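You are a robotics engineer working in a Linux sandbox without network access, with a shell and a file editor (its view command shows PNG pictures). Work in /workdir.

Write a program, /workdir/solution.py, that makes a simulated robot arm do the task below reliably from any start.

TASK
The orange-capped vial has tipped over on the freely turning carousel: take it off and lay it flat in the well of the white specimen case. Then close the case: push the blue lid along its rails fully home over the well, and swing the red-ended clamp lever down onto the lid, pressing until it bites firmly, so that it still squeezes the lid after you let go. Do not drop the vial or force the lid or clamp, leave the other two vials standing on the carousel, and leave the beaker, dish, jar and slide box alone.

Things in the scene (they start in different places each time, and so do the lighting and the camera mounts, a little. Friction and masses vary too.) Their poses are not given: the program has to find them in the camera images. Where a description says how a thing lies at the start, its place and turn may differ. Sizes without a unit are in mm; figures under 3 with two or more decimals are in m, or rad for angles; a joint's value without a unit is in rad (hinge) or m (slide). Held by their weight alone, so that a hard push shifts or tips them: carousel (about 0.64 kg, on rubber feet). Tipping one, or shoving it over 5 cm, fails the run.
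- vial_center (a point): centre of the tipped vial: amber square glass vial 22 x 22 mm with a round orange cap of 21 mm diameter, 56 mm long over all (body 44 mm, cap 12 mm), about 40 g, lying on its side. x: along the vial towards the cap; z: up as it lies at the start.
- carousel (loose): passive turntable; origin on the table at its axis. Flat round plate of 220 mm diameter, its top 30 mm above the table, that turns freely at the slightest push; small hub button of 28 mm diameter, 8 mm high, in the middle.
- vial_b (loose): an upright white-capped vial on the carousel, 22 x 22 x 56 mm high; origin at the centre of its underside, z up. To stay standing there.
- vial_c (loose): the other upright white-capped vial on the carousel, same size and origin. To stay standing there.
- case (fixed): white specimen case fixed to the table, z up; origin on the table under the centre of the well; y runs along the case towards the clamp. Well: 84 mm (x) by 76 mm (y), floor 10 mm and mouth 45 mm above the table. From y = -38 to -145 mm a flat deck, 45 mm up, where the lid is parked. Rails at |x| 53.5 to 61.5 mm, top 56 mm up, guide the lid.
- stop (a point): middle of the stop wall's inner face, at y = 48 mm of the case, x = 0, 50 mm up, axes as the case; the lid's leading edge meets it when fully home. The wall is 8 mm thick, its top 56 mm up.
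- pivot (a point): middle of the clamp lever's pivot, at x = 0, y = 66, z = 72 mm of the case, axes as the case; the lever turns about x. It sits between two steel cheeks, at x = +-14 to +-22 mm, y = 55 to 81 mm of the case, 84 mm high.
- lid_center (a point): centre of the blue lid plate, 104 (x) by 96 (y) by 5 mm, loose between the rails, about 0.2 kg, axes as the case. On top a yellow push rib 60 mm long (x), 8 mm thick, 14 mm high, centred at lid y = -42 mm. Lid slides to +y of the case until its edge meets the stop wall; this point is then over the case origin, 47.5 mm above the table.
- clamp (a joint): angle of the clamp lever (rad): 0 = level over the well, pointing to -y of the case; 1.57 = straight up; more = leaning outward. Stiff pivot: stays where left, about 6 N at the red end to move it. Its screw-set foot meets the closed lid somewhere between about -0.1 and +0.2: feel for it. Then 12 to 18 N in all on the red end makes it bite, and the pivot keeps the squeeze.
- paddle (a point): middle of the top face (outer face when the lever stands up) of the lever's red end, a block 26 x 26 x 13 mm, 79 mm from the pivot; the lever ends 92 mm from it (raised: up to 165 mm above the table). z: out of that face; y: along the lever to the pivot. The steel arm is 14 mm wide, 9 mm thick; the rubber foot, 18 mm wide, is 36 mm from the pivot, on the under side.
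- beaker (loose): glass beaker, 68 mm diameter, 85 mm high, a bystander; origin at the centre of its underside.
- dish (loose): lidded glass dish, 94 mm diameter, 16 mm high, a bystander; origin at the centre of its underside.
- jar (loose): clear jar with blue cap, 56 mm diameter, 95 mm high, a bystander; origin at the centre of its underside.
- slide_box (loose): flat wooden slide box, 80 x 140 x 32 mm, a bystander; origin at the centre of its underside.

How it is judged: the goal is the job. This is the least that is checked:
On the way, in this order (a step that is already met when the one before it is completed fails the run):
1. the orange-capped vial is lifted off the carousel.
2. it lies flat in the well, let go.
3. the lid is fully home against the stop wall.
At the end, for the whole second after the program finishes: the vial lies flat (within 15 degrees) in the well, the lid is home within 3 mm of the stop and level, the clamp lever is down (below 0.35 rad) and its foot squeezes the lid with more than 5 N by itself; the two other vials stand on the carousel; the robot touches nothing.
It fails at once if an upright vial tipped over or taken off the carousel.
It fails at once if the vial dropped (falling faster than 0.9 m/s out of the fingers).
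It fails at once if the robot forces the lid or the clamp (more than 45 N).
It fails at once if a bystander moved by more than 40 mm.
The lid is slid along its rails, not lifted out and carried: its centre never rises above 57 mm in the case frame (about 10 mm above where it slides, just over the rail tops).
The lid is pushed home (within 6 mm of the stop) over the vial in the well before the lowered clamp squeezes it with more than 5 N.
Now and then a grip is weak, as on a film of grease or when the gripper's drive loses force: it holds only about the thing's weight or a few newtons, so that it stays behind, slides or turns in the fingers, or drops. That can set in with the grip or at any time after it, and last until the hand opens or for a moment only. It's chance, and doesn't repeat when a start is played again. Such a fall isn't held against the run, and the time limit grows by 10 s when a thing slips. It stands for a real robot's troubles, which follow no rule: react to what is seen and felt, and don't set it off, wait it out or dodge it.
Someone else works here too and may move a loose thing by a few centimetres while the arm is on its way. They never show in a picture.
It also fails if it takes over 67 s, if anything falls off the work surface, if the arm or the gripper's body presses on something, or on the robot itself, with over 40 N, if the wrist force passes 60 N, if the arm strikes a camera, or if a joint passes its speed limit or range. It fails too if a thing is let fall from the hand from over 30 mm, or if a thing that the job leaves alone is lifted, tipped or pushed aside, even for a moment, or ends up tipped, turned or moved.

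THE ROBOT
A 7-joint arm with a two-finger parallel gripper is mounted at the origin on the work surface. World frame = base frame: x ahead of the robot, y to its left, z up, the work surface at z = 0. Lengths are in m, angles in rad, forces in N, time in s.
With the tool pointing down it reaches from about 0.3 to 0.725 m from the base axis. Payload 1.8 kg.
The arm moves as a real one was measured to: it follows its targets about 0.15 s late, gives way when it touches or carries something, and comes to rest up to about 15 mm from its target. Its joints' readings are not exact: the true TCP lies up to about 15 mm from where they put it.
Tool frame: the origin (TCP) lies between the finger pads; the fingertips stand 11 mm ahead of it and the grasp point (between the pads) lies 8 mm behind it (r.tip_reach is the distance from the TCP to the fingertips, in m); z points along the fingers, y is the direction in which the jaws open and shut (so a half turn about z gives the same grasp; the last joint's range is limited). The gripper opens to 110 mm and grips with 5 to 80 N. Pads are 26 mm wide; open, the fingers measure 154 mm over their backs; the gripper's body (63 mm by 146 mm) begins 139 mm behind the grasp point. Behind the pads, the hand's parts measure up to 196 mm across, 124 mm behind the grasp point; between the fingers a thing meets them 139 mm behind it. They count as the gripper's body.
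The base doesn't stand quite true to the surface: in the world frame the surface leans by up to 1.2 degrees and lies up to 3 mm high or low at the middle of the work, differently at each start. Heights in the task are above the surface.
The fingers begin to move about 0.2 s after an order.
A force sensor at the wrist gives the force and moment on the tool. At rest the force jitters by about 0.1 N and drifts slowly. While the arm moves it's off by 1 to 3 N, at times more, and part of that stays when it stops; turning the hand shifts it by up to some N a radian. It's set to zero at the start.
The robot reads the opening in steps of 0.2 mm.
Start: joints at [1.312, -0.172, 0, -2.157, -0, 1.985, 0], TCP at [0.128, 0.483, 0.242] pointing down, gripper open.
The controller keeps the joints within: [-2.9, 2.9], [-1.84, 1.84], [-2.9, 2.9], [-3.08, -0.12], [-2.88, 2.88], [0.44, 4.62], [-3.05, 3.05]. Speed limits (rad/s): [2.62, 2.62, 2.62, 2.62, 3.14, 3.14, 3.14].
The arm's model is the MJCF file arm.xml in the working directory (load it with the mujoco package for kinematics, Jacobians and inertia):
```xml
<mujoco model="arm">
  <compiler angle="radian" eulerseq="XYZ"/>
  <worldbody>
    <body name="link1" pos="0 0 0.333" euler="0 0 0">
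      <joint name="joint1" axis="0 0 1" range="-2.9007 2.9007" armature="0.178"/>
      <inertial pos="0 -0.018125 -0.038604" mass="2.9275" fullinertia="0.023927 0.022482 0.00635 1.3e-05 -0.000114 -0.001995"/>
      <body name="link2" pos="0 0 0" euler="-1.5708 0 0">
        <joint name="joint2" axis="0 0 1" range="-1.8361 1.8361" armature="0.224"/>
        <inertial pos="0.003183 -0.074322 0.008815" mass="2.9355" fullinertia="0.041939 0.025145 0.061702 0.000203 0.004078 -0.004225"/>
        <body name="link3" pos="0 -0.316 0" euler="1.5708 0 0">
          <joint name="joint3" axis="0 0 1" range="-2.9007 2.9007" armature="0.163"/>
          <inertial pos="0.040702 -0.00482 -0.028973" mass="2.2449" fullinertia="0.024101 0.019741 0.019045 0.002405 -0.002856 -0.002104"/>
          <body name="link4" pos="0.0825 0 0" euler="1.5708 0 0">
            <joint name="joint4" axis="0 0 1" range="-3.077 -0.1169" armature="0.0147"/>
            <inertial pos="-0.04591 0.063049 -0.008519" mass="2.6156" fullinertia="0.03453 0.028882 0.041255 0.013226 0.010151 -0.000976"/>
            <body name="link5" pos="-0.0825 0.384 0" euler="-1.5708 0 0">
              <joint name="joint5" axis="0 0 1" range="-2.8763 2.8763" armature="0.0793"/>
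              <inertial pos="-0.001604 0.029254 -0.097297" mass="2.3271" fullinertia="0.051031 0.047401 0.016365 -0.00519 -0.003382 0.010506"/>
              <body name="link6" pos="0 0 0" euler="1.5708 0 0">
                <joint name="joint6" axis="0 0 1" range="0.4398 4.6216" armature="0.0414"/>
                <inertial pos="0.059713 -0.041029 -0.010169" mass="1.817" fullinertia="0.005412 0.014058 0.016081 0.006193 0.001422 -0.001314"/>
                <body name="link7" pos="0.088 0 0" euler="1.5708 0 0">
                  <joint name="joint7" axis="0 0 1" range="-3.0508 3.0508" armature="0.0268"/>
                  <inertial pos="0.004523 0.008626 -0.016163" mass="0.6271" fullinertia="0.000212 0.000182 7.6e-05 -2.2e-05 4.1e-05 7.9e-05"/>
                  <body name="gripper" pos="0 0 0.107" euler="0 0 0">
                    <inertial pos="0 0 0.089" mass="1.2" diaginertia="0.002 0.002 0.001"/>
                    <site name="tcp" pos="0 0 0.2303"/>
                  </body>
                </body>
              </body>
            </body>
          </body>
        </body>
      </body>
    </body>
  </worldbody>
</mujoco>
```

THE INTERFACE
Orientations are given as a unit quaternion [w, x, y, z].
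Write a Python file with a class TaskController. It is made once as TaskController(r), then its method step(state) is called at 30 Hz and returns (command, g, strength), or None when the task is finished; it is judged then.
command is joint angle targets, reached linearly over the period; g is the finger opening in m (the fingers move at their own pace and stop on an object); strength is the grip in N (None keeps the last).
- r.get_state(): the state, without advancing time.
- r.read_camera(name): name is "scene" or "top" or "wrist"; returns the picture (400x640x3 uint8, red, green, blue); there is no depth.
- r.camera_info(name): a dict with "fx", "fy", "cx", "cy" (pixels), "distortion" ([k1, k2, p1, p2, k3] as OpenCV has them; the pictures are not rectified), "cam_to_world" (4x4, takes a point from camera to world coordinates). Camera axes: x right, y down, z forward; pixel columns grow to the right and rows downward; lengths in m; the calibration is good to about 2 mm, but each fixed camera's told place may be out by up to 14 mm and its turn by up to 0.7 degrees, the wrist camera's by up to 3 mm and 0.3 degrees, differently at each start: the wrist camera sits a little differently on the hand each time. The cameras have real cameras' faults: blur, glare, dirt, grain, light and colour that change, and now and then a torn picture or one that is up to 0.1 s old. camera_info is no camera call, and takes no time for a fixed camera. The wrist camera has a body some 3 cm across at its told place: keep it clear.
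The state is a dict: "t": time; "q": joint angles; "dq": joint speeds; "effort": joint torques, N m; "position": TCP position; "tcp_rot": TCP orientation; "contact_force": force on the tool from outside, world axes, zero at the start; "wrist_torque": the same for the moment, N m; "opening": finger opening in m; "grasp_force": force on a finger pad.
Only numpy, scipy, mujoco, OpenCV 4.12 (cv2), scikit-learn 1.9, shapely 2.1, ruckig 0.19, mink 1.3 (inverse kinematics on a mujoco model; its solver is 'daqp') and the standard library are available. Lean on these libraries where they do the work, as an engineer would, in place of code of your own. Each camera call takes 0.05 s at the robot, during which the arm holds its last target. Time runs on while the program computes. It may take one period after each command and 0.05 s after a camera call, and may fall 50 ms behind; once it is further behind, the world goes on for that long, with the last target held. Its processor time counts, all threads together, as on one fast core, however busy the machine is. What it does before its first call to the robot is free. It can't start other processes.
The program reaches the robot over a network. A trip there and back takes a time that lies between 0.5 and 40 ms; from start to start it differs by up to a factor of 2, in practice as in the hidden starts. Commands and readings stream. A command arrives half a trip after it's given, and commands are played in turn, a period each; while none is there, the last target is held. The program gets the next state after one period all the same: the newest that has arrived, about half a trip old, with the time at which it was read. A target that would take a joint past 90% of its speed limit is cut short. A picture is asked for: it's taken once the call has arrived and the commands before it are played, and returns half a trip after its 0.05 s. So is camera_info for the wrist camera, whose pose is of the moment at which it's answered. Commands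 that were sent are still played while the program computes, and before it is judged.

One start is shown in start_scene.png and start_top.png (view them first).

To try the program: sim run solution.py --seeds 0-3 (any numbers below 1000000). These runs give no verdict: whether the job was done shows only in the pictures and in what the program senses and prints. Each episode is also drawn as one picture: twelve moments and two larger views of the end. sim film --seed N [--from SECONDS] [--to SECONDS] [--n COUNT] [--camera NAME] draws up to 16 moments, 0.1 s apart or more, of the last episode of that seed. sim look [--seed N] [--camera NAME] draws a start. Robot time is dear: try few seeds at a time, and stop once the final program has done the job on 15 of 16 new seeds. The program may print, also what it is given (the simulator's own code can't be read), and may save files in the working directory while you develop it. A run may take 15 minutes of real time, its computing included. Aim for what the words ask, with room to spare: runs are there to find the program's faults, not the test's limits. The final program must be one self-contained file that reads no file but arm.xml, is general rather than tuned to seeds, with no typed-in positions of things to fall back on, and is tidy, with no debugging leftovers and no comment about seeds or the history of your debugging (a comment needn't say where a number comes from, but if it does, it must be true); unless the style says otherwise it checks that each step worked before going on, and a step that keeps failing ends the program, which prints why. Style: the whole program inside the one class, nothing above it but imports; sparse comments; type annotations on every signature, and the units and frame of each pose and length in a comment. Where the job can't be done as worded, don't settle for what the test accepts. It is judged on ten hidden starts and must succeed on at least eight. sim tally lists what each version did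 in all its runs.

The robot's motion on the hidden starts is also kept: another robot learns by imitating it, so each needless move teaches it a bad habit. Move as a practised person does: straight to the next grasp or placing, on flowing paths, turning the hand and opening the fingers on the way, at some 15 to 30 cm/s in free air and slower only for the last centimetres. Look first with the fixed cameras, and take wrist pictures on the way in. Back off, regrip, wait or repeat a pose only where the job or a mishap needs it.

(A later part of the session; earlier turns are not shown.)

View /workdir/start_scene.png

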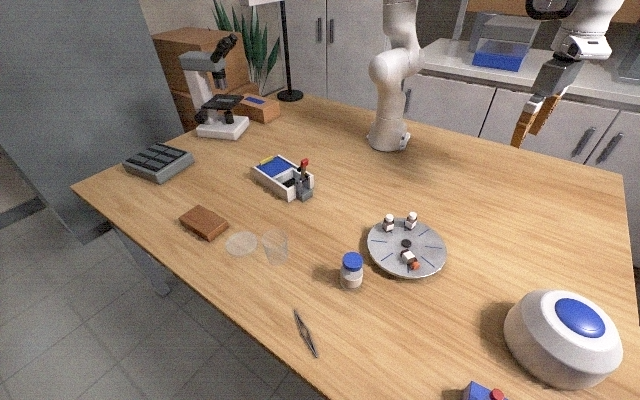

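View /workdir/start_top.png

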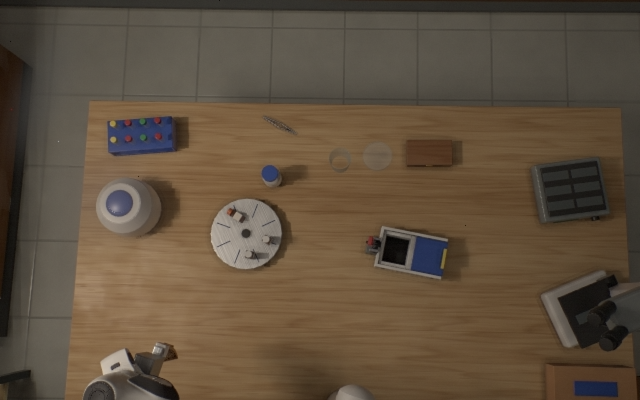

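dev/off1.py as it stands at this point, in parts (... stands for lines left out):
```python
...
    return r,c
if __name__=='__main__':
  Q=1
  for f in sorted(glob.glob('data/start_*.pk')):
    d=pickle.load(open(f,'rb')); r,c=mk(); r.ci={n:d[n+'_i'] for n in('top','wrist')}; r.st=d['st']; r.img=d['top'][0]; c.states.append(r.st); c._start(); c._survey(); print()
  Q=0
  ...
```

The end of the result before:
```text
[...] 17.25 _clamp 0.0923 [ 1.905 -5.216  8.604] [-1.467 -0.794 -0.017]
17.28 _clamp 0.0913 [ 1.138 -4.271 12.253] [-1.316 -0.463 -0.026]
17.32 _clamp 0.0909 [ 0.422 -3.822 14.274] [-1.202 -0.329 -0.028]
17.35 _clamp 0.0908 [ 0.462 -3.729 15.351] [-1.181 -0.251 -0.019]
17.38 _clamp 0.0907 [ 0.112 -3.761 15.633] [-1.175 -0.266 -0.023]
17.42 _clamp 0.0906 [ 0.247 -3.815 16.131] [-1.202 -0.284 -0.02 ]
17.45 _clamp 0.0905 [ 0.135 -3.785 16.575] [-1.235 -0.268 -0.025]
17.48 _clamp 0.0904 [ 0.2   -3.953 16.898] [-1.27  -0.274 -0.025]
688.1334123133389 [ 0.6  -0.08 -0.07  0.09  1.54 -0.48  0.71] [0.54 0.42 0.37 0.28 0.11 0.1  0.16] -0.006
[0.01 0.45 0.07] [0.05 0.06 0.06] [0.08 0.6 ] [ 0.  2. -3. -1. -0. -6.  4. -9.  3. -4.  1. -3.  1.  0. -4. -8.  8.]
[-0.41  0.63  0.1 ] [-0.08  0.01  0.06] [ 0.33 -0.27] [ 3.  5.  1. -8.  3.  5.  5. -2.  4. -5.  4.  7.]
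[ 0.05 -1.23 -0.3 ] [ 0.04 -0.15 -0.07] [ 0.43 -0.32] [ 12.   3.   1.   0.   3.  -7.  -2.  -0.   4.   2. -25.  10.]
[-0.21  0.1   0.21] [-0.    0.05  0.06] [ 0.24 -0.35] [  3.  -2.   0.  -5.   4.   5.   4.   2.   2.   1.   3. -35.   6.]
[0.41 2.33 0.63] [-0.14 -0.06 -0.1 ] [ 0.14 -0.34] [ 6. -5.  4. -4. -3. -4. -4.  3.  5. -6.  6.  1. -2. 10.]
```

```bash
cd /workdir; cat > solution.py <<'E'
from collections import deque
from functools import lru_cache
from itertools import product
from typing import Any, Callable, Generator, Iterator, Optional, Sequence

import cv2
import mujoco
import numpy as np
from scipy.interpolate import BPoly, CubicSpline
from scipy.optimize import least_squares
from scipy.spatial.transform import Rotation


class TaskController:
    """Moves the tipped vial into the case, slides the lid home and clamps it.

    Units are m, rad, s and N. A hand pose is [x, y, z, yaw] of the TCP in the world frame,
    tool pointing down, yaw the heading of the tool's x axis (the camera's side). A frame is a
    4x4 matrix taking a thing's own coordinates (m) to the world. A shot is a picture together
    with its camera's calibration and a mask of the pixels that the hand does not hide.
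    """

    DT = 1 / 30
    LAG = 0.2  # s from calling for a pose to the arm being there
    FLAT, UP = (0, 1, 3), (2,)  # the hand pose's axes, timed as two groups
    GRIP = 30.0  # N
    PRESS = 15.0  # N on the clamp's red end

    # The arm: true joint angles less their readings (rad), joint friction (N m), and the
    # servo's stiffness in the joints (N m/rad) and at the flange (N/m, N m/rad).
    JOINT_ZERO = np.radians([0, 0, 0, 0, 1.55, -0.5, 0.7])
    FRICTION = np.array([1.2, 1.65, 0.37, 0.83, 0.8, 0.83, 0.5])
    JOINT_STIFFNESS = np.diag([40.0, 30, 50, 25, 35, 25, 10])
    FLANGE_STIFFNESS = np.diag([750.0, 750, 750, 15, 15, 15])

    PAD = 0.013  # m, half a pad's width along the tool's x
    VIAL = 0.022  # m, the vial's width
    CLEARANCE = 0.005  # m, fingertips above what the vial lies on
    PLATE_RADIUS, PLATE_TOP = 0.11, 0.03  # m, carousel frame
    FLOOR, MOUTH, LID_TOP, RIB_TOP, LEVER_TOP = 0.01, 0.045, 0.05, 0.064, 0.165  # m, case frame z
    PIVOT = np.array([0.0, 0.066, 0.072])  # m, case frame

    # Looks from above: boxes (x0, x1, y0, y1 in m of the thing's frame, (tint, lightness)),
    # each painted over the last. A tint weighs one colour channel against another, times a gain.
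    VIAL_TINT, CASE_TINT = (0, 1, 4.0), (2, 0, 2.0)
    VIAL_LOOK = (
        (-0.028, 0.016, -0.011, 0.011, (0.4, -0.8)),
        (-0.0225, 0.002, -0.011, 0.011, (0.0, 0.0)),
        (0.016, 0.028, -0.0105, 0.0105, (0.8, -0.4)),
    )
    CASE_LOOK = (
        (-0.07, 0.07, -0.155, 0.065, (0.0, 0.0)),
        (-0.0615, 0.0615, -0.146, 0.056, (0.5, 0.5)),
        (-0.0535, 0.0535, -0.146, 0.048, (0.5, 0.0)),
        (-0.052, 0.052, -0.142, -0.051, (1.6, -0.3)),
        (-0.039, 0.039, -0.036, 0.036, (0.5, -1.4)),
    )
    VIAL_SEEN = 0.017  # m above its support: between the label's top and the cap's widest
    TURNS = np.arange(24) * np.pi / 12

    def __init__(self, r: Any) -> None:
        cv2.setNumThreads(1)
        self.r = r
        self.model = mujoco.MjModel.from_xml_path("arm.xml")
        self.data = mujoco.MjData(self.model)
        self.script = self._run()
        self.states: deque = deque(maxlen=12)
        self.clock = 0.0
        self.path: list = [None] * 4  # a curve in time for each axis of the hand pose
        self.sent: deque = deque(maxlen=20)  # rows of time and the hand pose called for
        self.jaw = 0.11  # m, the opening ordered
        self.servo = np.ones(4, bool)  # axes under position feedback; the others give way
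        self.trim, self.correction = np.zeros(4), np.zeros(4)  # hand pose offsets against sag
        self.tare = np.zeros(3)
        self.plate, self.case, self.vial = np.eye(4), np.eye(4), np.eye(4)  # frames, once seen
        self.plate_heights: deque = deque(maxlen=4)  # m, world z of the plate's top
        self.case_fits: deque = deque(maxlen=5)  # world [x, y, z, yaw] of the case
        self.lid: Optional[float] = None  # m, case frame y of the lid's centre
        self.lever: Optional[float] = None  # the clamp's angle
        self.overhang = 0.0  # m, tool frame x of the held vial's centre

    def step(self, state: dict) -> Optional[tuple[np.ndarray, float, float]]:
        self.states.append(state)
        self.clock = max(self.clock + self.DT, state["t"])
        try:
            next(self.script)
        except StopIteration:
            return None
        except RuntimeError as reason:
            print(f"Stopped at {state['t']:.1f} s: {reason}.")
            return None
        return self._command(), self.jaw, self.GRIP

    # ---- The job ----

    def _run(self) -> Iterator[None]:
        self._start()
        self._survey()
        for attempt in range(5):
            if (yield from self._pick(attempt)) and (yield from self._carry()):
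                yield from self._set_down()
                if (yield from self._leave_well()):
                    break
            yield from self._look_for_vial()
            if self._vial_in_well():
                break
        else:
            raise RuntimeError("the vial could not be brought into the well")
        for _ in range(3):
            yield from self._push_lid()
            if (yield from self._go_behind_lever()):
                break
        else:
            raise RuntimeError("the lid would not go home")
        for attempt in range(3):
            if attempt:
                yield from self._go_behind_lever()
            if (yield from self._clamp()):
                print("Done: the vial is in the well, the lid is home and the clamp is pressed down.")
                return
        raise RuntimeError("the clamp would not bite")

    def _start(self) -> None:
        state = self.states[-1]
        self.q = state["q"] + self.JOINT_ZERO
        self._hold(self.FLAT + self.UP, self._hand())
        self.sent.append(np.r_[state["t"], self._hand()])
        self.cameras = {name: self.r.camera_info(name) for name in ("wrist", "top")}
        self.mount = np.linalg.inv(self._forward(state["q"])) @ self.cameras["wrist"]["cam_to_world"]

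    def _survey(self) -> None:
        middle, reach = np.array([0.5, 0.0]), (0.25, 0.48)  # m, world xy: the area within the arm's reach
        for _ in range(5):
            shot = self._shoot("top")
            plate_score, self.plate = self._match_plate(shot, middle, reach, self.PLATE_TOP)
            _, self.vial = self._match(shot, self.VIAL_LOOK, self.VIAL_TINT, self.plate[:2, 3], (0.09, 0.09),
                                       self.PLATE_TOP + self.VIAL_SEEN, self.TURNS, 0.003)[0]
            self.vial[2, 3] = self.PLATE_TOP + self.VIAL / 2
            case_score, self.case = self._match_case(shot, middle, reach, self.TURNS, 0.007)
            if plate_score > 0.5 and case_score > 0.45 and self._track_case(shot) and self._measure_lid(shot):
                self._measure_lever(shot, 1.2)
                self.case_fits.clear()
                return
        raise RuntimeError("the top camera does not show the carousel and the case")

    def _pick(self, attempt: int) -> Generator[None, None, bool]:
        first = attempt == 0
        goal = self._grasp_pose((self._reference()[3] + self._at_case(0, 0, 0)[3]) / 2 if first else self._reference()[3])
        short = 0.025 * first  # m; keeps a vial that is only roughly known ahead of the fingers
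        hover = goal + [-short * np.cos(goal[3]), -short * np.sin(goal[3]), 0.115, 0]
        if not first:
            hover[2] = self._reference()[2]
        travel = self._aim(self.FLAT, hover)
        self._aim(self.UP, hover, travel + 0.3)
        yield from self._wait(travel - 0.6)

        descending, misses = False, 0
        for _ in range(15):
            seen = self._track_vial((yield from self._glance()))
            misses = 0 if seen else misses + 1
            last, goal = goal, self._grasp_pose(goal[3])
            if descending and (misses > 1 or np.hypot(*(goal - last)[:2]) > 0.015):
                descending = False
                yield from self._wait(self._aim(self.UP, hover) - 0.2)
                self.jaw = 0.11
            if misses > 4:
                return False
            if not seen:
                yield from self._wait(0 if descending else 0.2)
                continue
            self._retarget(self.FLAT, goal)
            if descending:
                self._retarget(self.UP, goal, self._left(self.FLAT) + 0.3)
                if self._reference()[2] < goal[2] + 0.06:
                    return (yield from self._grasp(goal))
            elif self._left(self.FLAT) < 0.5:
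                descending, self.jaw = True, 0.044 if attempt < 2 else 0.034
                self._aim(self.UP, goal, 0.8 + 4 * (self._reference()[2] - goal[2]))
            yield from self._wait(0.22)
        return False

    def _grasp_pose(self, near_yaw: float) -> np.ndarray:
        """Hand pose astride the vial, by the half turn nearest near_yaw that the wrist can reach."""
        yaw = near_yaw + (self._yaw(self.vial) - near_yaw + np.pi / 2) % np.pi - np.pi / 2
        wrist = np.arctan2(self.vial[1, 3], self.vial[0, 3]) - yaw
        if abs(wrist) > 2.85:
            yaw += np.pi * np.sign(wrist)
        x, y, z = self._apply(self.vial, [-0.002, 0, -self.VIAL / 2])
        return np.array([x, y, z + self.CLEARANCE + self.r.tip_reach, yaw])

    def _grasp(self, goal: np.ndarray) -> Generator[None, None, bool]:
        self._zero_force()
        if (yield from self._wait(self._left(self.UP) - 0.05, lambda: self._force()[2] > 6)):
            if self._hand()[2] > goal[2] + 0.008:
                self._hold(self.UP, self._hand())
                return False
            self._hold(self.UP, self._hand() + 0.002)
        self.jaw = 0.0
        yield from self._wait(0.9, lambda: self.states[-1]["grasp_force"] > 0.5 * self.GRIP)
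        hand = self._hand()
        self.overhang = (self.vial[:2, 3] - hand[:2]) @ [np.cos(hand[3]), np.sin(hand[3])]
        return self._holding()

    def _rest_pose(self) -> np.ndarray:
        """Hand pose with the held vial lying in the middle of the well."""
        return self._at_case(0, self.overhang, self.FLOOR + self.CLEARANCE)

    def _carry(self) -> Generator[None, None, bool]:
        """Arcs over the lever and starts down into the well; False if the vial is lost."""
        self._aim(self.UP, self._at_case(0, 0, self.LEVER_TOP + 0.022), 1.15)
        clear = self.vial[2, 3] + (0.13 if self._near_lever(self.vial[:3, 3]) else 0.04)  # m, world z
        yield from self._wait(1.15, lambda: self._lost() or self._reference()[2] > clear)
        if self._lost():
            return False
        travel = self._aim(self.FLAT, self._rest_pose())
        if (yield from self._wait(travel - 0.65, self._lost)):
            return False

        fits, descending = 0, False
        for _ in range(10):
            shot = yield from self._glance()
            if self._track_case(shot, search=not fits):
                fits += 1
                self._measure_lid(shot)
                self._retarget(self.FLAT, self._rest_pose())
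                if descending or self._left(self.FLAT) < 0.35:
                    span = max(self._left(self.UP), 0.6) if descending else 1.4
                    self._aim(self.UP, self._rest_pose() + 0.002, span, (0, 0, -0.03, 0), pace=False)
                    if descending and fits > 2:
                        return True
                    descending = True
            if (yield from self._wait(0.25, self._lost)):
                return False
        raise RuntimeError("the wrist camera does not find the case")

    def _set_down(self) -> Iterator[None]:
        """Lowers the vial until the floor bears it, and lets go."""
        floor = self._rest_pose()[2]
        self._zero_force()
        yield from self._wait(self._left(self.UP), lambda: self._force()[2] > 6 or self._lost())
        for shift in (0.009, -0.009, None):  # m, case frame y: tried if the vial has shifted and meets the rim
            while self._force()[2] < 3 and self._reference()[2] > floor - 0.015 and not self._lost():
                self._creep(self.UP, np.full(4, -0.03))
                yield
            self._hold(self.UP, self._hand() + 0.001)
            if self._hand()[2] < floor + 0.027 or self._lost():
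                break
            if shift is None:
                raise RuntimeError("the vial does not pass the well's mouth")
            yield from self._wait(self._aim(self.UP, self._hand() + 0.01) + self.LAG)
            yield from self._wait(self._aim(self.FLAT, self._at_case(0, self.overhang + shift, 0)) + self.LAG)
            self._zero_force()
        self.jaw = 0.034
        yield from self._wait(0.8, lambda: self.states[-1]["opening"] > 0.026)

    def _behind_rib(self) -> np.ndarray:
        """Hand pose from which the lid is pushed."""
        return self._at_case(0, self.lid - 0.046 - self.PAD - 0.01, self.LID_TOP + 0.002)

    def _leave_well(self) -> Generator[None, None, bool]:
        """Rises towards the lid, with a look between the fingers; True if the vial lies in the well."""
        over = self._at_case(0, 0, self.RIB_TOP + 0.016)
        self._aim(self.UP, over, 0.7)
        yield from self._wait(0.7, lambda: self._reference()[2] > over[2] - 0.025)
        self.jaw = 0.066
        yield from self._wait(0.08)
        self._aim(self.FLAT, self._behind_rib(), 1.15)
        yield from self._wait(0.3)
        for _ in range(3):
            shot = yield from self._glance()
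            self._track_case(shot, keep=False)
            if self._find_vial(shot, self.case[:2, 3], 0.024, self.TURNS) and self._vial_in_well():
                return True
        return False

    def _look_for_vial(self) -> Iterator[None]:
        """Stops, opens and finds the vial again, moving only if the hand hides it."""
        spot = self._reference() + 0.15 * self._reference(1)  # hand pose
        self._aim(self.FLAT, spot, 0.4)
        near_case = np.linalg.norm(spot[:2] - self.case[:2, 3]) < 0.2 and self._support(spot[:2]) != self._plate_top()
        safe = self._at_case(0, 0, self.LEVER_TOP + 0.022)[2]  # m, world z
        spot[2] = max(spot[2], safe if near_case else self._plate_top() + 0.11)
        travel = self._aim(self.UP, spot)
        self.jaw = 0.034
        yield from self._wait(travel, lambda: self._reference()[2] > self._plate_top() + 0.08)
        self.jaw = 0.08
        yield from self._wait(max(self._left(self.UP), 0.6))
        ahead = np.array([np.cos(spot[3]), np.sin(spot[3])])
        for shift in (0, -0.13, 0.1):  # m along the tool's x
            view = spot[:2] + shift * ahead
            if shift:
                view *= np.clip(np.linalg.norm(view), 0.33, 0.7) / np.linalg.norm(view)
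                yield from self._wait(self._aim(self.UP, np.full(4, safe)) - 0.3)
                yield from self._wait(self._aim(self.FLAT, np.r_[view, 0, spot[3]]) + 0.1)
            for reach in (0.07, 0.25):
                if self._find_vial((yield from self._glance()), view, reach, self.TURNS, tries=5):
                    return
        raise RuntimeError("the vial is not to be seen lying anywhere")

    def _push_lid(self) -> Iterator[None]:
        def resistance() -> float:
            return float(-self._force() @ self.case[:3, 1])

        self.jaw = 0.034
        self._retarget(self.FLAT, self._behind_rib())
        yield from self._wait(self._left(self.FLAT) - 0.22)
        yield from self._wait(self._aim(self.UP, self._behind_rib(), 0.5) - 0.12)

        self._zero_force()
        home = -0.046 - self.PAD  # m, case frame y of the TCP with the lid at the stop
        goal, creep = self._at_case(0, home + 0.003, self.LID_TOP + 0.002), np.r_[0.045 * self.case[:3, 1], 0]
        travel = self._aim(self.FLAT, goal, 0.55 - 5 * self.lid, creep)
        if not (yield from self._wait(travel - self.DT, lambda: resistance() > 15)):
            self._zero_force()
        self.servo[:2] = False
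        while resistance() < 5 and self._in_case(self._reference())[1] < home + 0.045:
            self._creep((0, 1), creep)
            yield
        self._aim((0, 1), self._hand() - np.r_[0.006 * self.case[:3, 1], 0], 0.3)
        yield from self._wait(0.1)

    def _lever_pose(self, angle: float) -> np.ndarray:
        """Hand pose with the fingertips' leading edge on the red end of a lever at this angle."""
        radius, face = 0.08, 0.007  # m along the lever from the pivot, and out to the red face
        y = self.PIVOT[1] - radius * np.cos(angle) + face * np.sin(angle)
        z = self.PIVOT[2] + radius * np.sin(angle) + face * np.cos(angle)
        return self._at_case(0, y + self.PAD, z)

    def _swing_start(self) -> float:
        """A lever angle safely beyond the lever's own, or beyond any if it was not seen."""
        return 2.45 if self.lever is None else self.lever + 0.27

    def _go_behind_lever(self) -> Generator[None, None, bool]:
        """Arcs over the lever to its outer side; False if the lid is seen not to be home."""
        rise = 0.093 * np.sin(np.clip(self._swing_start(), 0.4, np.pi / 2))
        top = self._at_case(0, 0, self.PIVOT[2] + rise + 0.018)
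        self._aim(self.UP, top)
        yield from self._wait(1.0, lambda: self._reference()[2] > top[2] - 0.075)
        self.jaw = 0.006
        self.servo[:] = True
        travel = self._aim(self.FLAT, self._lever_pose(self._swing_start()), 1.1)
        yield from self._wait(travel - 0.2)
        self._aim(self.UP, self._lever_pose(self._swing_start()), 0.6)
        yield from self._wait(0.12)
        for _ in range(3):
            shot = yield from self._glance()
            if self._track_case(shot, open_well=False) and self._measure_lid(shot) and self.lid > -0.004:
                if self.lever is None:
                    self._measure_lever(shot, 1.2)
                yield from self._wait(self._left(self.UP) - 0.12)
                return True
        yield from self._wait(self._aim(self.UP, top))
        return False

    def _clamp(self) -> Generator[None, None, bool]:
        """Swings the lever down and presses it; True if it was felt to bite and is seen to stay."""
        self._zero_force()
        first = self._swing_start()
        last = min(0.25, first - 0.1)
        ramp = np.linspace(0, 1, 100)
        progress = np.cumsum(0.15 + np.sin(0.9 * np.pi * ramp))
        shares = np.linspace(0, 1, 12)[1:]
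        span = 0.5 + 0.65 * (first - last)
        self._follow(span * np.interp(shares, progress / progress[-1], ramp),
                     np.array([self._lever_pose(first + share * (last - first)) for share in shares]))
        yield from self._wait(span - self.DT, lambda: np.linalg.norm(self._force()) > self.PRESS)

        self.servo[:3] = False
        self._aim(self.FLAT, self._lever_pose(0.08), 0.5)
        lowest, highest = self._lever_pose(-0.25)[2], self._lever_pose(0.3)[2]  # m, world z
        held = 0
        for _ in range(120):
            force = self._force()[2]
            held = held + 1 if force > self.PRESS - 1 else 0
            if held > 4 or self._hand()[2] < lowest:
                break
            self._creep(self.UP, np.full(4, np.clip(0.005 * (force - self.PRESS - 0.5), -0.05, 0.02)))
            yield
        bit = held > 4 and lowest < self._hand()[2] < highest

        away = self._at_case(0, 0.035, 0.125)
        away[2] = max(away[2], self._hand()[2] + 0.02)
        travel = self._aim(self.UP, away, 0.8)
        yield from self._wait(0.3)
        self._aim((0, 1), away if bit else self._reference(), travel - 0.25)
        yield from self._wait(travel - 0.15)
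        for _ in range(3):
            if self._measure_lever((yield from self._glance()), -0.2):
                return bit and self.lever < 0.6
        return bit

    # ---- Touch ----

    def _holding(self) -> bool:
        return abs(self.states[-1]["opening"] - self.VIAL) < 0.006

    def _lost(self) -> bool:
        return self.states[-1]["opening"] < self.VIAL - 0.008

    def _zero_force(self) -> None:
        self.tare = np.mean([state["contact_force"] for state in list(self.states)[-8:]], 0)

    def _force(self) -> np.ndarray:
        """Force on the tool (N, world axes) since the last zeroing."""
        return (self.states[-1]["contact_force"] + self.states[-2]["contact_force"]) / 2 - self.tare

    # ---- Motion ----

    def _reference(self, order: int = 0) -> np.ndarray:
        """The hand pose now called for, or a time derivative of it."""
        return np.array([
            0.0 if order and self.clock > curve.x[-1] else float(curve(min(self.clock, curve.x[-1]), order))
            for curve in self.path
        ])

    def _left(self, axes: Sequence[int]) -> float:
        return max(0.0, *(self.path[i].x[-1] - self.clock for i in axes))

    def _hold(self, axes: Sequence[int], pose: np.ndarray) -> None:
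        for i in axes:
            self.path[i] = BPoly([[pose[i]]], [self.clock - 1, self.clock - 1e-6])

    def _creep(self, axes: Sequence[int], velocity: np.ndarray) -> None:
        self._hold(axes, self._reference() + velocity * self.DT)

    def _duration(self, axes: Sequence[int], change: np.ndarray) -> float:
        """Time (s) for an unhurried change of the hand pose along these axes."""
        change = change * np.isin(range(4), axes)
        distance, turn = np.linalg.norm(change[:3]), abs(change[3])
        return max(0.3, distance / 0.21, 2.6 * np.sqrt(distance), turn / 1.2, 0.9 * np.sqrt(turn))

    def _aim(self, axes: Sequence[int], goal: np.ndarray, span: float = 0.0,
             end_velocity: Sequence[float] = (0, 0, 0, 0), pace: bool = True) -> float:
        """Bends these axes from their present motion to a hand pose; returns the time it takes."""
        now = [self._reference(order) for order in range(3)]
        if pace:
            span = max(span, self._duration(axes, goal - now[0]))
        for i in axes:
            ends = [[value[i] for value in now], [goal[i], end_velocity[i], 0.0]]
            self.path[i] = BPoly.from_derivatives([self.clock, self.clock + span], ends)
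        return span

    def _retarget(self, axes: Sequence[int], goal: np.ndarray, span: float = 0.0) -> None:
        """Shifts the end of the move under way, keeping its arrival time where the shift allows."""
        shift = goal - [float(curve(curve.x[-1])) for curve in self.path]
        self._aim(axes, goal, max(span, self._left(axes), self._duration(axes, shift)), pace=False)

    def _follow(self, times: np.ndarray, poses: np.ndarray) -> None:
        """Runs on through hand poses at these times (s from now)."""
        knots, velocity = np.vstack([self._reference(), poses]), self._reference(1)
        self.path = [
            CubicSpline(self.clock + np.r_[0, times], knots[:, i], bc_type=((1, velocity[i]), "natural"))
            for i in range(4)
        ]

    def _wait(self, span: float, until: Optional[Callable[[], bool]] = None) -> Generator[None, None, bool]:
        """Lets the motion run for span s; True if the condition cut that short."""
        end = self.clock + span
        while self.clock < end:
            if until and until():
                return True
            yield
        return False

    def _command(self) -> np.ndarray:
        """Joint targets for the pose called for, corrected for sag and joint friction."""
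        now, reference, past = self.states[-1]["t"], self._reference(), np.array(self.sent)
        velocity = (reference - past[-1, 1:]) / max(now - past[-1, 0], self.DT)
        self.sent.append(np.r_[now, reference])
        error = [np.interp(now - self.LAG, past[:, 0], axis) for axis in past[:, 1:].T] - self._hand()
        error[3] = (error[3] + np.pi) % (2 * np.pi) - np.pi
        bound = np.array([0.025, 0.025, 0.025, 0.1])
        self.trim = np.clip(self.trim + 2.5 * self.DT * error * self.servo, -bound, bound)
        self.correction = np.where(self.servo, self.trim + 0.4 * np.clip(error, -bound, bound), self.correction)
        target = reference + self.correction

        turn = Rotation.from_euler("xz", [np.pi, target[3]]).as_matrix()
        jacobian = np.zeros((6, 7))
        free = [0, 1, 3, 4, 5, 6]  # the third joint stays put, which keeps the elbow up
        for _ in range(3):
            tool = self._forward(self.q)
            mujoco.mj_comPos(self.model, self.data)
            mujoco.mj_jacSite(self.model, self.data, jacobian[:3], jacobian[3:], 0)
            miss = np.r_[target[:3] - tool[:3, 3], Rotation.from_matrix(turn @ tool[:3, :3].T).as_rotvec()]
            self.q[free] += np.clip(np.linalg.solve(jacobian[:, free], miss), -0.15, 0.15)
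            self.q = np.clip(self.q, self.model.jnt_range[:, 0] + 0.08, self.model.jnt_range[:, 1] - 0.08)

        rates = np.zeros(7)
        rates[free] = np.linalg.solve(jacobian[:, free], np.r_[velocity[:3], 0, 0, velocity[3]])
        mujoco.mj_jacBody(self.model, self.data, jacobian[:3], jacobian[3:], self.model.body("gripper").id)
        stiffness = jacobian.T @ self.FLANGE_STIFFNESS @ jacobian + self.JOINT_STIFFNESS
        return self.q - self.JOINT_ZERO + np.linalg.solve(stiffness, self.FRICTION * np.tanh(rates / 0.02))

    # ---- Frames ----

    def _frame(self, position: Sequence[float], yaw: float) -> np.ndarray:
        c, s, (x, y, z) = np.cos(yaw), np.sin(yaw), position
        return np.array([[c, -s, 0, x], [s, c, 0, y], [0, 0, 1, z], [0, 0, 0, 1]])

    def _apply(self, frame: np.ndarray, points: Any) -> np.ndarray:
        return np.asarray(points) @ frame[:3, :3].T + frame[:3, 3]

    def _yaw(self, frame: np.ndarray) -> float:
        return float(np.arctan2(frame[1, 0], frame[0, 0]))

    def _forward(self, q: np.ndarray) -> np.ndarray:
        """The tool's frame for these joint angles."""
        self.data.qpos[:] = q
        mujoco.mj_kinematics(self.model, self.data)
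        frame = np.eye(4)
        frame[:3, :3], frame[:3, 3] = self.data.site_xmat[0].reshape(3, 3), self.data.site_xpos[0]
        return frame

    def _tool(self, t: float) -> np.ndarray:
        """The tool's frame at a recent time."""
        times, q = [state["t"] for state in self.states], np.array([state["q"] for state in self.states])
        return self._forward([np.interp(t, times, joint) for joint in q.T] + self.JOINT_ZERO)

    def _hand(self) -> np.ndarray:
        """The hand pose as last read."""
        tool = self._forward(self.states[-1]["q"] + self.JOINT_ZERO)
        return np.r_[tool[:3, 3], self._yaw(tool)]

    def _at_case(self, x: float, y: float, z: float) -> np.ndarray:
        """Hand pose with the fingertips at a point of the case frame, camera to the deck's side."""
        return np.r_[self._apply(self.case, [x, y, z + self.r.tip_reach]), self._yaw(self.case) - np.pi / 2]

    def _in_case(self, point: np.ndarray) -> np.ndarray:
        """A world point in the case frame."""
        return self._apply(np.linalg.inv(self.case), point[:3])

    def _near_lever(self, point: np.ndarray) -> bool:
        """Whether a world point is so near the lever that a carry from it must rise first."""
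        return bool(np.linalg.norm((self._in_case(point) - self.PIVOT)[:2]) < 0.1)

    def _plate_top(self) -> float:
        """World z (m) of the carousel's plate."""
        return float(np.median(self.plate_heights or [self.plate[2, 3]]))

    def _support(self, xy: np.ndarray) -> float:
        """World z (m) of what a vial at this world xy lies on."""
        if np.linalg.norm(xy - self.plate[:2, 3]) < self.PLATE_RADIUS:
            return self._plate_top()
        x, y, _ = self._in_case(np.r_[xy, 0])
        if abs(x) < 0.042 and abs(y) < 0.038:
            return self.case[2, 3] + self.FLOOR
        if abs(x) < 0.0615 and -0.15 < y < 0.056:
            return self.case[2, 3] + self.LID_TOP
        return self._plate_top() - self.PLATE_TOP

    def _vial_in_well(self) -> bool:
        return bool((abs(self._in_case(self.vial[:3, 3])[:2]) < 0.032).all())

    # ---- Pictures ----

    def _glance(self) -> Generator[None, None, dict]:
        """A wrist shot on the move; the target is sent ahead to bridge the camera's pause."""
        self.clock += 0.025
        yield
        return self._shoot("wrist")

    def _shoot(self, name: str) -> dict:
        image = self.r.read_camera(name)
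        state = self.r.get_state()
        self.states.append(state)
        self.clock = max(self.clock, state["t"])
        shot = dict(self.cameras[name], image=image.astype(np.float32), free=np.ones(image.shape[:2], np.uint8))
        if name == "wrist":
            tool = self._tool(state["t"] - 0.056)
            shot["cam_to_world"] = tool @ self.mount
            gap = state["opening"] / 2
            # Outlines of the fingers and of a held vial, with a margin: m, tool frame.
            profile = ((-0.002, 0.013), (0.005, 0.013), (-0.002, -0.13), (0.06, -0.13))
            solids = [[(x, side * (gap + y), z) for x in (-0.017, 0.017) for y, z in profile] for side in (1, -1)]
            if self.jaw == 0:
                solids.append(list(product((-0.036, 0.036), (-0.014, 0.014), (-0.03, 0.012))))
            for solid in solids:
                outline = self._project(shot, self._apply(tool, solid)).round().astype(np.int32)
                cv2.fillConvexPoly(shot["free"], cv2.convexHull(outline), 0)
            shot["free"][278:] = 0  # rows behind the gripper's body
        return shot

    def _project(self, shot: dict, points: np.ndarray) -> np.ndarray:
        """World points to pixels."""
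        local = (points - shot["cam_to_world"][:3, 3]) @ shot["cam_to_world"][:3, :3]
        flat = local[..., :2] / np.maximum(local[..., 2:], 1e-3)
        r2 = (flat**2).sum(-1, keepdims=True)
        k1, k2 = shot["distortion"][:2]
        return flat * (1 + r2 * (k1 + r2 * k2)) * [shot["fx"], shot["fy"]] + [shot["cx"], shot["cy"]]

    def _sample(self, shot: dict, pixels: np.ndarray) -> tuple[np.ndarray, np.ndarray]:
        """Colours at a 2D array of pixels, and which of them are in view."""
        pixels = pixels.astype(np.float32)
        return (cv2.remap(shot["image"], pixels, None, cv2.INTER_LINEAR, borderMode=cv2.BORDER_REPLICATE),
                cv2.remap(shot["free"], pixels, None, cv2.INTER_NEAREST) > 0)

    def _tint(self, colours: np.ndarray, more: int, less: int) -> np.ndarray:
        """How much one colour channel outweighs another, from -1 to 1."""
        return (colours[..., more] - colours[..., less]) / (colours[..., more] + colours[..., less] + 20)

    def _plan_view(self, shot: dict, centre: np.ndarray, half: Sequence[float], z: float, cell: float,
                   tint: tuple[int, int, float]) -> np.ndarray:
        """Tint and lightness, less their medians, on a level grid (m, world); zero where hidden."""
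        x, y = np.meshgrid(*(cell * np.arange(-round(h / cell), round(h / cell) + 1) for h in half))
        grid = np.dstack([x + centre[0], y + centre[1], np.full_like(x, z)])
        colours, free = self._sample(shot, self._project(shot, grid))
        view = np.dstack([tint[2] * self._tint(colours, *tint[:2]), np.log(colours.sum(2) + 30)])
        return (view - np.median(view[free], 0)) * free[..., None] if free.any() else view * 0

    @lru_cache(maxsize=400)
    def _stencil(self, look: tuple, yaw: float, cell: float) -> tuple[np.ndarray, ...]:
        """A look's correlation kernel, its inside and rim weights, and its middle (m, world axes)."""
        corners = np.array([box[:4] for box in look]).reshape(-1, 2, 2)
        low, high = corners[:, :, 0].min(0), corners[:, :, 1].max(0)
        turn = self._frame((0, 0, 0), yaw)[:2, :2]
        size = int((np.linalg.norm(high - low) / 2 + 0.005) / cell) + 1
        grid = np.dstack(np.meshgrid(*[cell * np.arange(-size, size + 1)] * 2)) @ turn + (low + high) / 2
        x, y = grid[..., 0], grid[..., 1]
        paint, depth = np.zeros(grid.shape), np.full(x.shape, -1.0)
        for x0, x1, y0, y1, value in look:
            inset = np.minimum(np.minimum(x - x0, x1 - x), np.minimum(y - y0, y1 - y))
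            share = np.where(depth < -cell / 2, inset > -cell / 2, np.clip(inset / cell + 0.5, 0, 1))
            paint += share[..., None] * (value - paint)
            depth = np.maximum(depth, inset)
        inside, rim = np.clip(depth / cell + 0.5, 0, 1), (depth < -0.002) & (depth > -0.008)
        inside, rim = inside / inside.sum(), rim / rim.sum()
        paint -= (paint * inside[..., None]).sum((0, 1))
        kernel = paint * inside[..., None]
        kernel /= np.sqrt((kernel * paint).sum())
        return np.float32(kernel), np.float32(inside), np.float32(rim), turn @ (low + high) / 2

    def _match(self, shot: dict, look: tuple, tint: tuple[int, int, float], centre: np.ndarray,
               reach: Sequence[float], z: float, yaws: np.ndarray, cell: float) -> list[tuple[float, np.ndarray]]:
        """For each yaw, a look's best correlation and frame on a level plane (m, world); best first.

        The surroundings may have any colour, but count against a match the more uneven they are.
        """
        stencils = [self._stencil(look, round(float(yaw), 3), cell) for yaw in yaws]
        view = self._plan_view(shot, centre, np.add(reach, len(stencils[0][0]) // 2 * cell), z, cell, tint)
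        planes, squares = cv2.split(view), (view**2).sum(2)
        found = []
        for kernel, inside, rim, middle in stencils:
            variance = 0.03 + cv2.matchTemplate(squares, inside + rim, cv2.TM_CCORR)
            for weight, plane in product((inside, rim), planes):
                variance -= cv2.matchTemplate(plane, weight, cv2.TM_CCORR) ** 2
            score, offset = self._peak(cv2.matchTemplate(view, kernel, cv2.TM_CCORR) / np.sqrt(variance))
            found.append((score, centre + cell * offset - middle))
        matches = []
        for i, (score, xy) in enumerate(found):
            yaw = yaws[i]
            if 0 < i < len(found) - 1 and score > max(found[i - 1][0], found[i + 1][0]):
                before, after = found[i - 1][0], found[i + 1][0]
                yaw += (yaws[1] - yaws[0]) * (after - before) / (2 * (2 * score - before - after))
            matches.append((score, self._frame([*xy, z], yaw)))
        return sorted(matches, key=lambda match: -match[0])

    def _peak(self, scores: np.ndarray) -> tuple[float, np.ndarray]:
        """The highest score, and its (column, row) from the middle."""
        _, score, _, spot = cv2.minMaxLoc(scores)
        return score, spot - (np.array(scores.shape[::-1]) - 1) / 2

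    def _fit_edges(self, shot: dict, frame: np.ndarray, points: np.ndarray, normals: np.ndarray,
                   feature: Callable[[np.ndarray], np.ndarray], spread: Sequence[float],
                   reaches: Sequence[float]) -> tuple[int, np.ndarray]:
        """Moves a frame until its edge points lie where the feature rises along their normals.

        Points are in m of the frame, spread is its prior error (x, y, z, yaw) and reaches are
        the search lengths in pixels. Returns the count of points that agree, and the frame.
        """
        def moved(change: np.ndarray) -> np.ndarray:
            return frame @ self._frame(change[:3] * spread[:3], change[3] * spread[3])

        def pixels(change: np.ndarray, where: np.ndarray) -> np.ndarray:
            return self._project(shot, self._apply(moved(change), where))

        def misfit(change: np.ndarray) -> np.ndarray:
            return np.r_[((pixels(change, points[good]) - edge) * across[good]).sum(1) / 0.6, change]

        best = np.zeros(4)
        for reach in reaches:
            at = pixels(best, points)
            across = pixels(best, points + 1e-3 * normals) - at
            across /= np.linalg.norm(across, axis=1, keepdims=True)
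            steps = np.arange(-reach - 1, reach + 1.01, 0.25)
            colours, free = self._sample(shot, at[:, None] + steps[:, None] * across[:, None])
            profile = cv2.GaussianBlur(feature(colours), (7, 3), 0)
            shown = free[:, 8:] & free[:, :-8]
            rise = (profile[:, 8:] - profile[:, :-8]) * shown
            peak = rise.argmax(1)
            inner = cv2.erode(np.uint8(shown), np.ones((1, 3)), borderValue=0)[np.arange(len(peak)), peak] > 0
            good = inner & free[:, len(steps) // 2] & (rise.max(1) > 0.03)
            if good.sum() < 15:
                return 0, frame
            edge = (at + steps[4:-4][peak, None] * across)[good]
            fit = least_squares(misfit, best, loss="cauchy" if reach < 4 else "soft_l1", max_nfev=6, xtol=1e-2)
            best = fit.x
        return int((abs(fit.fun[:-4]) < 1.3).sum()), moved(best)

    # ---- The things in the pictures ----

    def _match_plate(self, shot: dict, centre: np.ndarray, reach: Sequence[float],
                     z: float) -> tuple[float, np.ndarray]:
        """The grey disc on the wood, by vote of the pixels in view; the frame is on its top."""
        cell, size = 0.004, 33  # m, and cells to the stencil's edge
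        view = self._plan_view(shot, centre, np.add(reach, size * cell), z, cell, self.CASE_TINT)
        blue, shown = view[..., 0], view.any(2)
        wood, grey = np.percentile(blue[shown], (20, 97)) if shown.any() else (0, 0)
        votes = np.float32(np.clip(4 * (blue - (wood + grey) / 2) / (grey - wood + 1e-3), -1, 1) * shown)
        radius = cell * np.hypot(*np.mgrid[-size:size + 1, -size:size + 1])
        disc = np.float32(np.where(radius < self.PLATE_RADIUS, 1, -1) * (radius < size * cell))
        score, offset = self._peak(cv2.matchTemplate(votes, disc / abs(disc).sum(), cv2.TM_CCORR))
        return score, self._frame([*(centre + cell * offset), z], 0.0)

    def _track_plate(self, shot: dict) -> None:
        score, frame = self._match_plate(shot, self.plate[:2, 3], (0.08, 0.08), self._plate_top())
        angles = np.linspace(0, 2 * np.pi, 90, endpoint=False)
        outward = np.c_[np.cos(angles), np.sin(angles), 0 * angles]
        count, frame = self._fit_edges(shot, frame, self.PLATE_RADIUS * outward, -outward,
                                       lambda colours: self._tint(colours, 2, 0), (0.01, 0.01, 0.02, 0.0), (6, 2.5))
        if score < 0.25 or count < 45:
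            return
        self.vial[:2, 3] += (frame - self.plate)[:2, 3]
        if not self.plate_heights:  # the top camera is out by about as much at the case
            self.case[:2, 3] += (frame - self.plate)[:2, 3]
        self.plate = frame
        self.plate_heights.append(frame[2, 3])
        if not self.case_fits:
            self.case[2, 3] = self._plate_top() - self.PLATE_TOP
        shot["cam_to_world"][2, 3] += self._plate_top() - frame[2, 3]

    def _match_case(self, shot: dict, centre: np.ndarray, reach: Sequence[float], yaws: np.ndarray,
                    cell: float) -> tuple[float, np.ndarray]:
        table = self._plate_top() - self.PLATE_TOP  # m, world z
        score, frame = self._match(shot, self.CASE_LOOK, self.CASE_TINT, centre, reach, table + self.LID_TOP, yaws, cell)[0]
        frame[2, 3] = table
        return score, frame

    def _track_case(self, shot: dict, search: bool = False, open_well: bool = True, keep: bool = True) -> bool:
        """Fits the case, keeps the median of the last fits, and aligns the shot with that."""
        frame = self.case
        if search:
            middle = self._apply(frame, [0, -0.045, 0])[:2]
            _, frame = self._match_case(shot, middle, (0.06, 0.06), np.array([self._yaw(frame)]), 0.003)
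        eye = self._apply(np.linalg.inv(frame), shot["cam_to_world"][:3, 3])
        bold, faint = [], []  # edges: ends (x, y), height, and the way to the whiter side; m, case frame
        for s in (1, -1):
            bold.append(((s * 0.0615, -0.14), (s * 0.0615, 0.052), 0.056, (-s, 0)))
            bold.append(((s * 0.055, -0.145), (s * 0.06, -0.145), 0.056, (0, 1)))
            faint.append(((s * 0.0535, -0.14), (s * 0.0535, 0.044), 0.056, (s, 0)))
            faint.append(((s * 0.027, 0.048), (s * 0.05, 0.048), 0.056, (0, 1)))
            if eye[1] < 0.065:
                bold.append(((s * 0.027, 0.056), (s * 0.058, 0.056), 0.056, (0, -1)))
            if open_well:  # the black floor ends at a wall's foot, or behind its top
                z = [self.FLOOR if s * eye[i] < half else self.MOUTH for i, half in enumerate((0.042, 0.038))]
                bold.append(((s * 0.042, -0.03), (s * 0.042, 0.03), z[0], (s, 0)))
                bold += [((side * 0.014, s * 0.038), (side * 0.036, s * 0.038), z[1], (0, s)) for side in (1, -1)]
        _, frame = self._fit_edges(shot, frame, *self._along(bold), lambda colours: np.log(colours.min(2) + 10),
                                   (0.015, 0.015, 0.008, 0.06), (8, 4))
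        count, frame = self._fit_edges(shot, frame, *self._along(bold + faint),
                                       lambda colours: colours.min(2) / (np.percentile(colours.min(2), 90) + 1),
                                       (0.005, 0.005, 0.01, 0.04), (2.5, 2))
        if count < 90:
            return False
        if keep:
            self.case_fits.append(np.r_[frame[:3, 3], self._yaw(frame)])
            pose = np.median(self.case_fits, 0) if len(self.case_fits) > 2 else self.case_fits[-1]
            self.case = self._frame(pose[:3], pose[3])
        shot["cam_to_world"] = self.case @ np.linalg.inv(frame) @ shot["cam_to_world"]
        return True

    def _along(self, edges: list) -> tuple[np.ndarray, np.ndarray]:
        """Points and normals along straight level edges."""
        rows = np.array([
            (*xy, z, *normal, 0) for start, end, z, normal in edges
            for xy in np.linspace(start, end, int(np.linalg.norm(np.subtract(end, start)) / 0.003) + 1)
        ])
        return rows[:, :3], rows[:, 3:]

    def _track_vial(self, shot: dict) -> bool:
        on_plate = np.linalg.norm((self.vial - self.plate)[:2, 3]) < self.PLATE_RADIUS
        if on_plate:
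            self._track_plate(shot)
            if not self.plate_heights:
                return False
        near = self.TURNS[1] * (round(self._yaw(self.vial) / self.TURNS[1]) + np.arange(-1, 2))
        return (self._find_vial(shot, self.vial[:2, 3], 0.015, near)
                or self._find_vial(shot, (self.plate if on_plate else self.vial)[:2, 3], 0.1, self.TURNS, tries=2))

    def _find_vial(self, shot: dict, centre: np.ndarray, reach: float, yaws: np.ndarray, tries: int = 1) -> bool:
        """Sets the vial's frame if it is seen lying within reach (m) of a world xy."""
        eye, tried = shot["cam_to_world"][:3, 3], []
        for _, rough in self._match(shot, self.VIAL_LOOK, self.VIAL_TINT, centre, (reach, reach),
                                    self._support(centre) + self.VIAL_SEEN, yaws, 0.003):
            spot = rough[:3, 3]
            if len(tried) == tries or any(np.linalg.norm(spot - other) < 0.01 for other in tried):
                continue
            tried.append(spot)
            z = self._support(spot[:2]) + self.VIAL_SEEN
            spot = eye + (spot - eye) * (z - eye[2]) / (spot[2] - eye[2])
            score, frame = self._match(shot, self.VIAL_LOOK, self.VIAL_TINT, spot[:2], (0.0056, 0.0056), z,
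                                       0.1 * (round(self._yaw(rough) / 0.1) + np.arange(-2, 3)), 0.0014)[0]
            if score > 0.45 and self._looks_like_vial(shot, frame):
                frame[2, 3] += self.VIAL / 2 - self.VIAL_SEEN
                self.vial = frame
                return True
        return False

    def _looks_like_vial(self, shot: dict, frame: np.ndarray) -> bool:
        """An orange cap that stands out, a dark amber shoulder and a light label, in a row."""
        # Cap, shoulder, label, and three spots around the cap: m, vial frame.
        spots = np.array([(0.021, 0, 0), (0.009, 0, 0), (-0.01, 0, 0), (0.022, 0.017, 0), (0.022, -0.017, 0), (0.035, 0, 0)])
        patch = np.linspace(-0.003, 0.003, 5)[:, None] * [0, 1, 0]
        colours, free = self._sample(shot, self._project(shot, self._apply(frame, spots[:, None] + patch)))
        red, light = self._tint(colours.mean(1), 0, 1), colours.mean(1).sum(1)
        cap = red[0] > red[2] + 0.06 and red[0] > np.median(red[3:]) + 0.035
        shoulder = red[1] > red[2] + 0.03 and light[1] < 0.75 * light[2]
        return bool(free[:3].all() and cap and shoulder)

    def _measure_lid(self, shot: dict) -> bool:
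        """Finds the lid along the rails from its two ends beside the rib."""
        x, y = np.meshgrid(np.r_[-0.047:-0.036:0.002, 0.037:0.048:0.002], np.arange(-0.175, 0.06, 0.0005))  # m, case frame
        points = self._apply(self.case, np.dstack([x, y, np.full_like(x, self.LID_TOP)]))
        colours, free = self._sample(shot, self._project(shot, points))
        blue = self._tint(colours, 2, 0).mean(1)
        rise = (blue[12:] - blue[:-12]) * (free[12:] & free[:-12]).all(1)
        length = 192  # samples along the lid
        fit = np.minimum(rise[:-length], 0.3) - np.maximum(rise[length:], -0.3)
        if fit.max() < 0.1:
            return False
        weights = (abs(np.arange(len(fit)) - fit.argmax()) < 14) * np.maximum(fit - fit.max() / 2, 0)
        self.lid = float(np.average(y[6:-6 - length, 0], weights=weights)) + 0.048
        return True

    def _measure_lever(self, shot: dict, lowest: float) -> bool:
        """Finds the lever's angle, from lowest up, by where its red end shows."""
        angles = np.arange(lowest, 2.4, 0.02)[:, None]
        x, along = (grid.ravel() for grid in np.mgrid[-0.01:0.011:0.004, 0.068:0.091:0.004])  # m, on the lever
        block = self.PIVOT + np.dstack([x + 0 * angles, -along * np.cos(angles), along * np.sin(angles)])
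        colours, free = self._sample(shot, self._project(shot, self._apply(self.case, block)))
        red = self._tint(colours, 0, 1).mean(1) * free.all(1)
        if red.max() < 0.22:
            return False
        self.lever = float(np.mean(angles[red > 0.85 * red.max()]))
        return True
E
cat > dev/rec.py <<'E'

import pickle as _pk, time as _tm
_Base = TaskController
class TaskController(_Base):
    def __init__(s, r):
        super().__init__(r); s.LOG=[]; s.SHOTS=[]; s.phase=''; s.MSG=[]
        for n in ('_pick','_carry','_set_down','_leave_well','_go_behind_lever','_push_lid','_clamp','_look_for_vial'):
            def w(*a,_n=n,_f=getattr(s,n),**k):
                s.phase=_n; v=yield from _f(*a,**k); s.MSG.append(f'{_n[1:]} {s.clock:.1f}'+(' FALSE' if v is False else '')); return v
            setattr(s,n,w)
        for n in ('_match','_match_plate','_fit_edges','_measure_lid','_measure_lever','_looks_like_vial'):
            def w(*a,_n=n,_f=getattr(s,n),**k):
                v=_f(*a,**k); u=v[0] if _n=='_match' else v
                s.SHOTS[-1]['ev'].append((_n,(u[0],u[1].copy()) if isinstance(u,tuple) else u,s.lid,s.lever)); s.SHOTS[-1]['used']=a[0]['cam_to_world'].copy(); return v
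            setattr(s,n,w)
    def _shoot(s,name):
        sh=super()._shoot(name)
        s.SHOTS.append(dict(sh,cam_to_world=sh['cam_to_world'].copy(),image=sh['image'][:290 if name=='wrist' else 400].astype(np.uint8),name=name,phase=s.phase,t=s.states[-1]['t'],states=list(s.states),ev=[],mount=s.mount,**{k:np.copy(getattr(s,k)) for k in ('case','plate','vial')}))
        return sh
    def step(s,st):
        try: o=super().step(st)
        except Exception:
            import traceback; print(traceback.format_exc()); o=None
        if o is not None: s.LOG.append((dict(st,position=s._hand()[:3]),s._reference(),s.phase,s._force() if len(s.states)>1 else np.zeros(3),s.jaw,s.correction.copy()))
        if o is None:
            ID=_tm.time_ns(); _pk.dump(dict(log=s.LOG,shots=s.SHOTS[:60],**{k:getattr(s,k) for k in ('case','plate','vial')}),open(f'/workdir/data/r_{ID}.pk','wb'))
            print(', '.join(s.MSG),'file',ID)
        return o
E
cat > dev/show.py <<'E'
import sys; sys.path.insert(0,'dev'); sys.path.insert(0,'.')
import pickle,numpy as np,cv2
from solution import TaskController; from draw import draw
np.set_printoptions(precision=1,suppress=True,linewidth=200)
class R: tip_reach=.011
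c=TaskController(R()); d=pickle.load(open(f'data/s{sys.argv[1]}.pk','rb')); S=d['shots']; ims=[]
lo,hi=(float(sys.argv[2]),float(sys.argv[3])) if len(sys.argv)>3 else (0,99)
box=(120,0,540,280) if len(sys.argv)>4 else (240,70,430,270)
def e(n,v,a,b):
    if isinstance(v,tuple): return f"{n[1:].replace('fit_edges','fe').replace('match','m')} {v[0]:.2g} {v[1][:3,3]*1000} {np.degrees(c._yaw(v[1])):.0f}" if v[0]<2 else f"fe {v[0]} {v[1][:3,3]*1000} {np.degrees(c._yaw(v[1])):.1f}"
    return f"lid {v} {(a or 0)*1000:.1f}" if 'lid' in n else f"lever {v} {b or 0:.2f}" if 'lever' in n else str(v)
for i,sh in enumerate(S):
    nx=S[i+1] if i+1<len(S) else d
    if not lo<=sh['t']<=hi: continue
    st=sh['states']; v=(st[-1]['position']-st[-2]['position'])/(st[-1]['t']-st[-2]['t'])
    print(f"{sh['t']:.2f}",sh['phase'],(st[-1]['position']*1000).astype(int),'v',(v*1000).astype(int),' | '.join(e(*x) for x in sh['ev']))
    if sh['name']=='wrist': ims.append(draw(c,dict(sh,cam_to_world=sh.get('used',sh['cam_to_world'])),nx['case'],nx['plate'],nx['vial'],box,1 if len(sys.argv)>4 else 2,f"{sh['t']:.1f} {sh['phase']}"))
while len(ims)%5: ims.append(ims[0]*0)
cv2.imwrite('pics/m.png',np.vstack([np.hstack(ims[i:i+5]) for i in range(0,len(ims),5)]))
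E
sed -i 's/sim run dev\/recorded.py --seeds $1 | tee dev\/last.txt/sim run dev\/recorded.py --seeds $1 > dev\/last.txt; grep -v -E "printed:|drawn" dev\/last.txt | sed "s\/(forces smoothed.*limit)\/\/"/; s/cat solution.py dev\/rec.py >/cat solution.py dev\/rec.py $2 >/' dev/go.sh
cat > dev/off1.py <<'E'
import sys; sys.path.insert(0,'.')
import pickle,glob,time,numpy as np,cv2
from solution import TaskController
np.set_printoptions(precision=3,suppress=True,linewidth=200)
class R:
    tip_reach=.011
    def read_camera(s,n): s.n+=1; return s.img
    def get_state(s): return s.st
    def camera_info(s,n): return s.ci[n]
for f in sorted(glob.glob('data/start_*.pk')):
    d=pickle.load(open(f,'rb')); r=R(); r.n=0; c=TaskController(r); r.ci={n:d[n+'_i'] for n in('top','wrist')}; r.st=d['st']; r.img=d['top'][0]; c.states.append(r.st); c._start()
    o=[]
    for n in ('_match_case','_fit_edges'):
        def w(*a,_f=getattr(c,n)): v=_f(*a); o.append(round(v[0],2)); return v
        setattr(c,n,w)
    t=time.time(); c._survey(); print(r.n,o,round(time.time()-t,2),c.case[:3,3],round(np.degrees(c._yaw(c.case)),1),round(c.lid,4),c.lever,c.vial[:2,3],round(np.degrees(c._yaw(c.vial))))
E
python dev/off1.py
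```

```text
1 [0.78, 163, 311] 0.11 [ 0.583 -0.134 -0.006] 15.4 -0.1008 1.9600000000000004 [0.551 0.376] 71
1 [0.79, 163, 342] 0.1 [ 0.454 -0.169  0.01 ] -17.3 -0.0916 1.7800000000000005 [0.561 0.159] 61
1 [0.85, 186, 348] 0.11 [ 0.434 -0.128  0.003] -14.3 -0.0963 1.6200000000000003 [0.405 0.207] 67
1 [0.82, 173, 331] 0.11 [ 0.522 -0.167 -0.003] -15.0 -0.1046 1.7500000000000007 [0.64  0.123] -143
1 [0.68, 186, 361] 0.11 [0.523 0.003 0.007] -8.1 -0.1031 1.7900000000000003 [0.563 0.21 ] 179
1 [0.78, 188, 330] 0.11 [ 0.565 -0.23   0.011] 2.7 -0.1029 1.9300000000000006 [0.52  0.297] 129
1 [0.81, 162, 341] 0.1 [ 0.426 -0.216  0.006] -3.9 -0.0983 1.8800000000000006 [0.401 0.178] -27
1 [0.79, 186, 339] 0.11 [ 0.552 -0.151  0.005] 9.5 -0.1044 1.4600000000000002 [0.487 0.195] 145
1 [0.76, 156, 337] 0.11 [ 0.495 -0.177  0.004] -9.4 -0.0927 1.4600000000000002 [0.535 0.082] -15
1 [0.73, 178, 348] 0.11 [ 0.468 -0.27   0.011] 9.2 -0.0907 1.9300000000000006 [0.379 0.291] 58
1 [0.73, 148, 347] 0.1 [ 0.636 -0.078  0.   ] -12.6 -0.1102 1.7200000000000004 [0.479 0.32 ] -118
1 [0.73, 126, 354] 0.1 [ 0.602 -0.077  0.01 ] -11.5 -0.1076 1.5100000000000002 [0.543 0.251] -151
1 [0.68, 183, 341] 0.1 [ 0.493 -0.07   0.013] -8.6 -0.0907 1.8200000000000007 [0.492 0.355] -58
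1 [0.79, 195, 328] 0.1 [ 0.546 -0.114  0.001] -16.1 -0.0911 1.6800000000000004 [0.634 0.17 ] -120
1 [0.77, 201, 348] 0.1 [ 0.448 -0.07   0.008] 12.8 -0.1 1.8500000000000005 [0.457 0.12 ] -98
1 [0.75, 189, 350] 0.1 [ 0.514 -0.002  0.007] -15.8 -0.1097 1.8300000000000007 [0.483 0.295] -126
```

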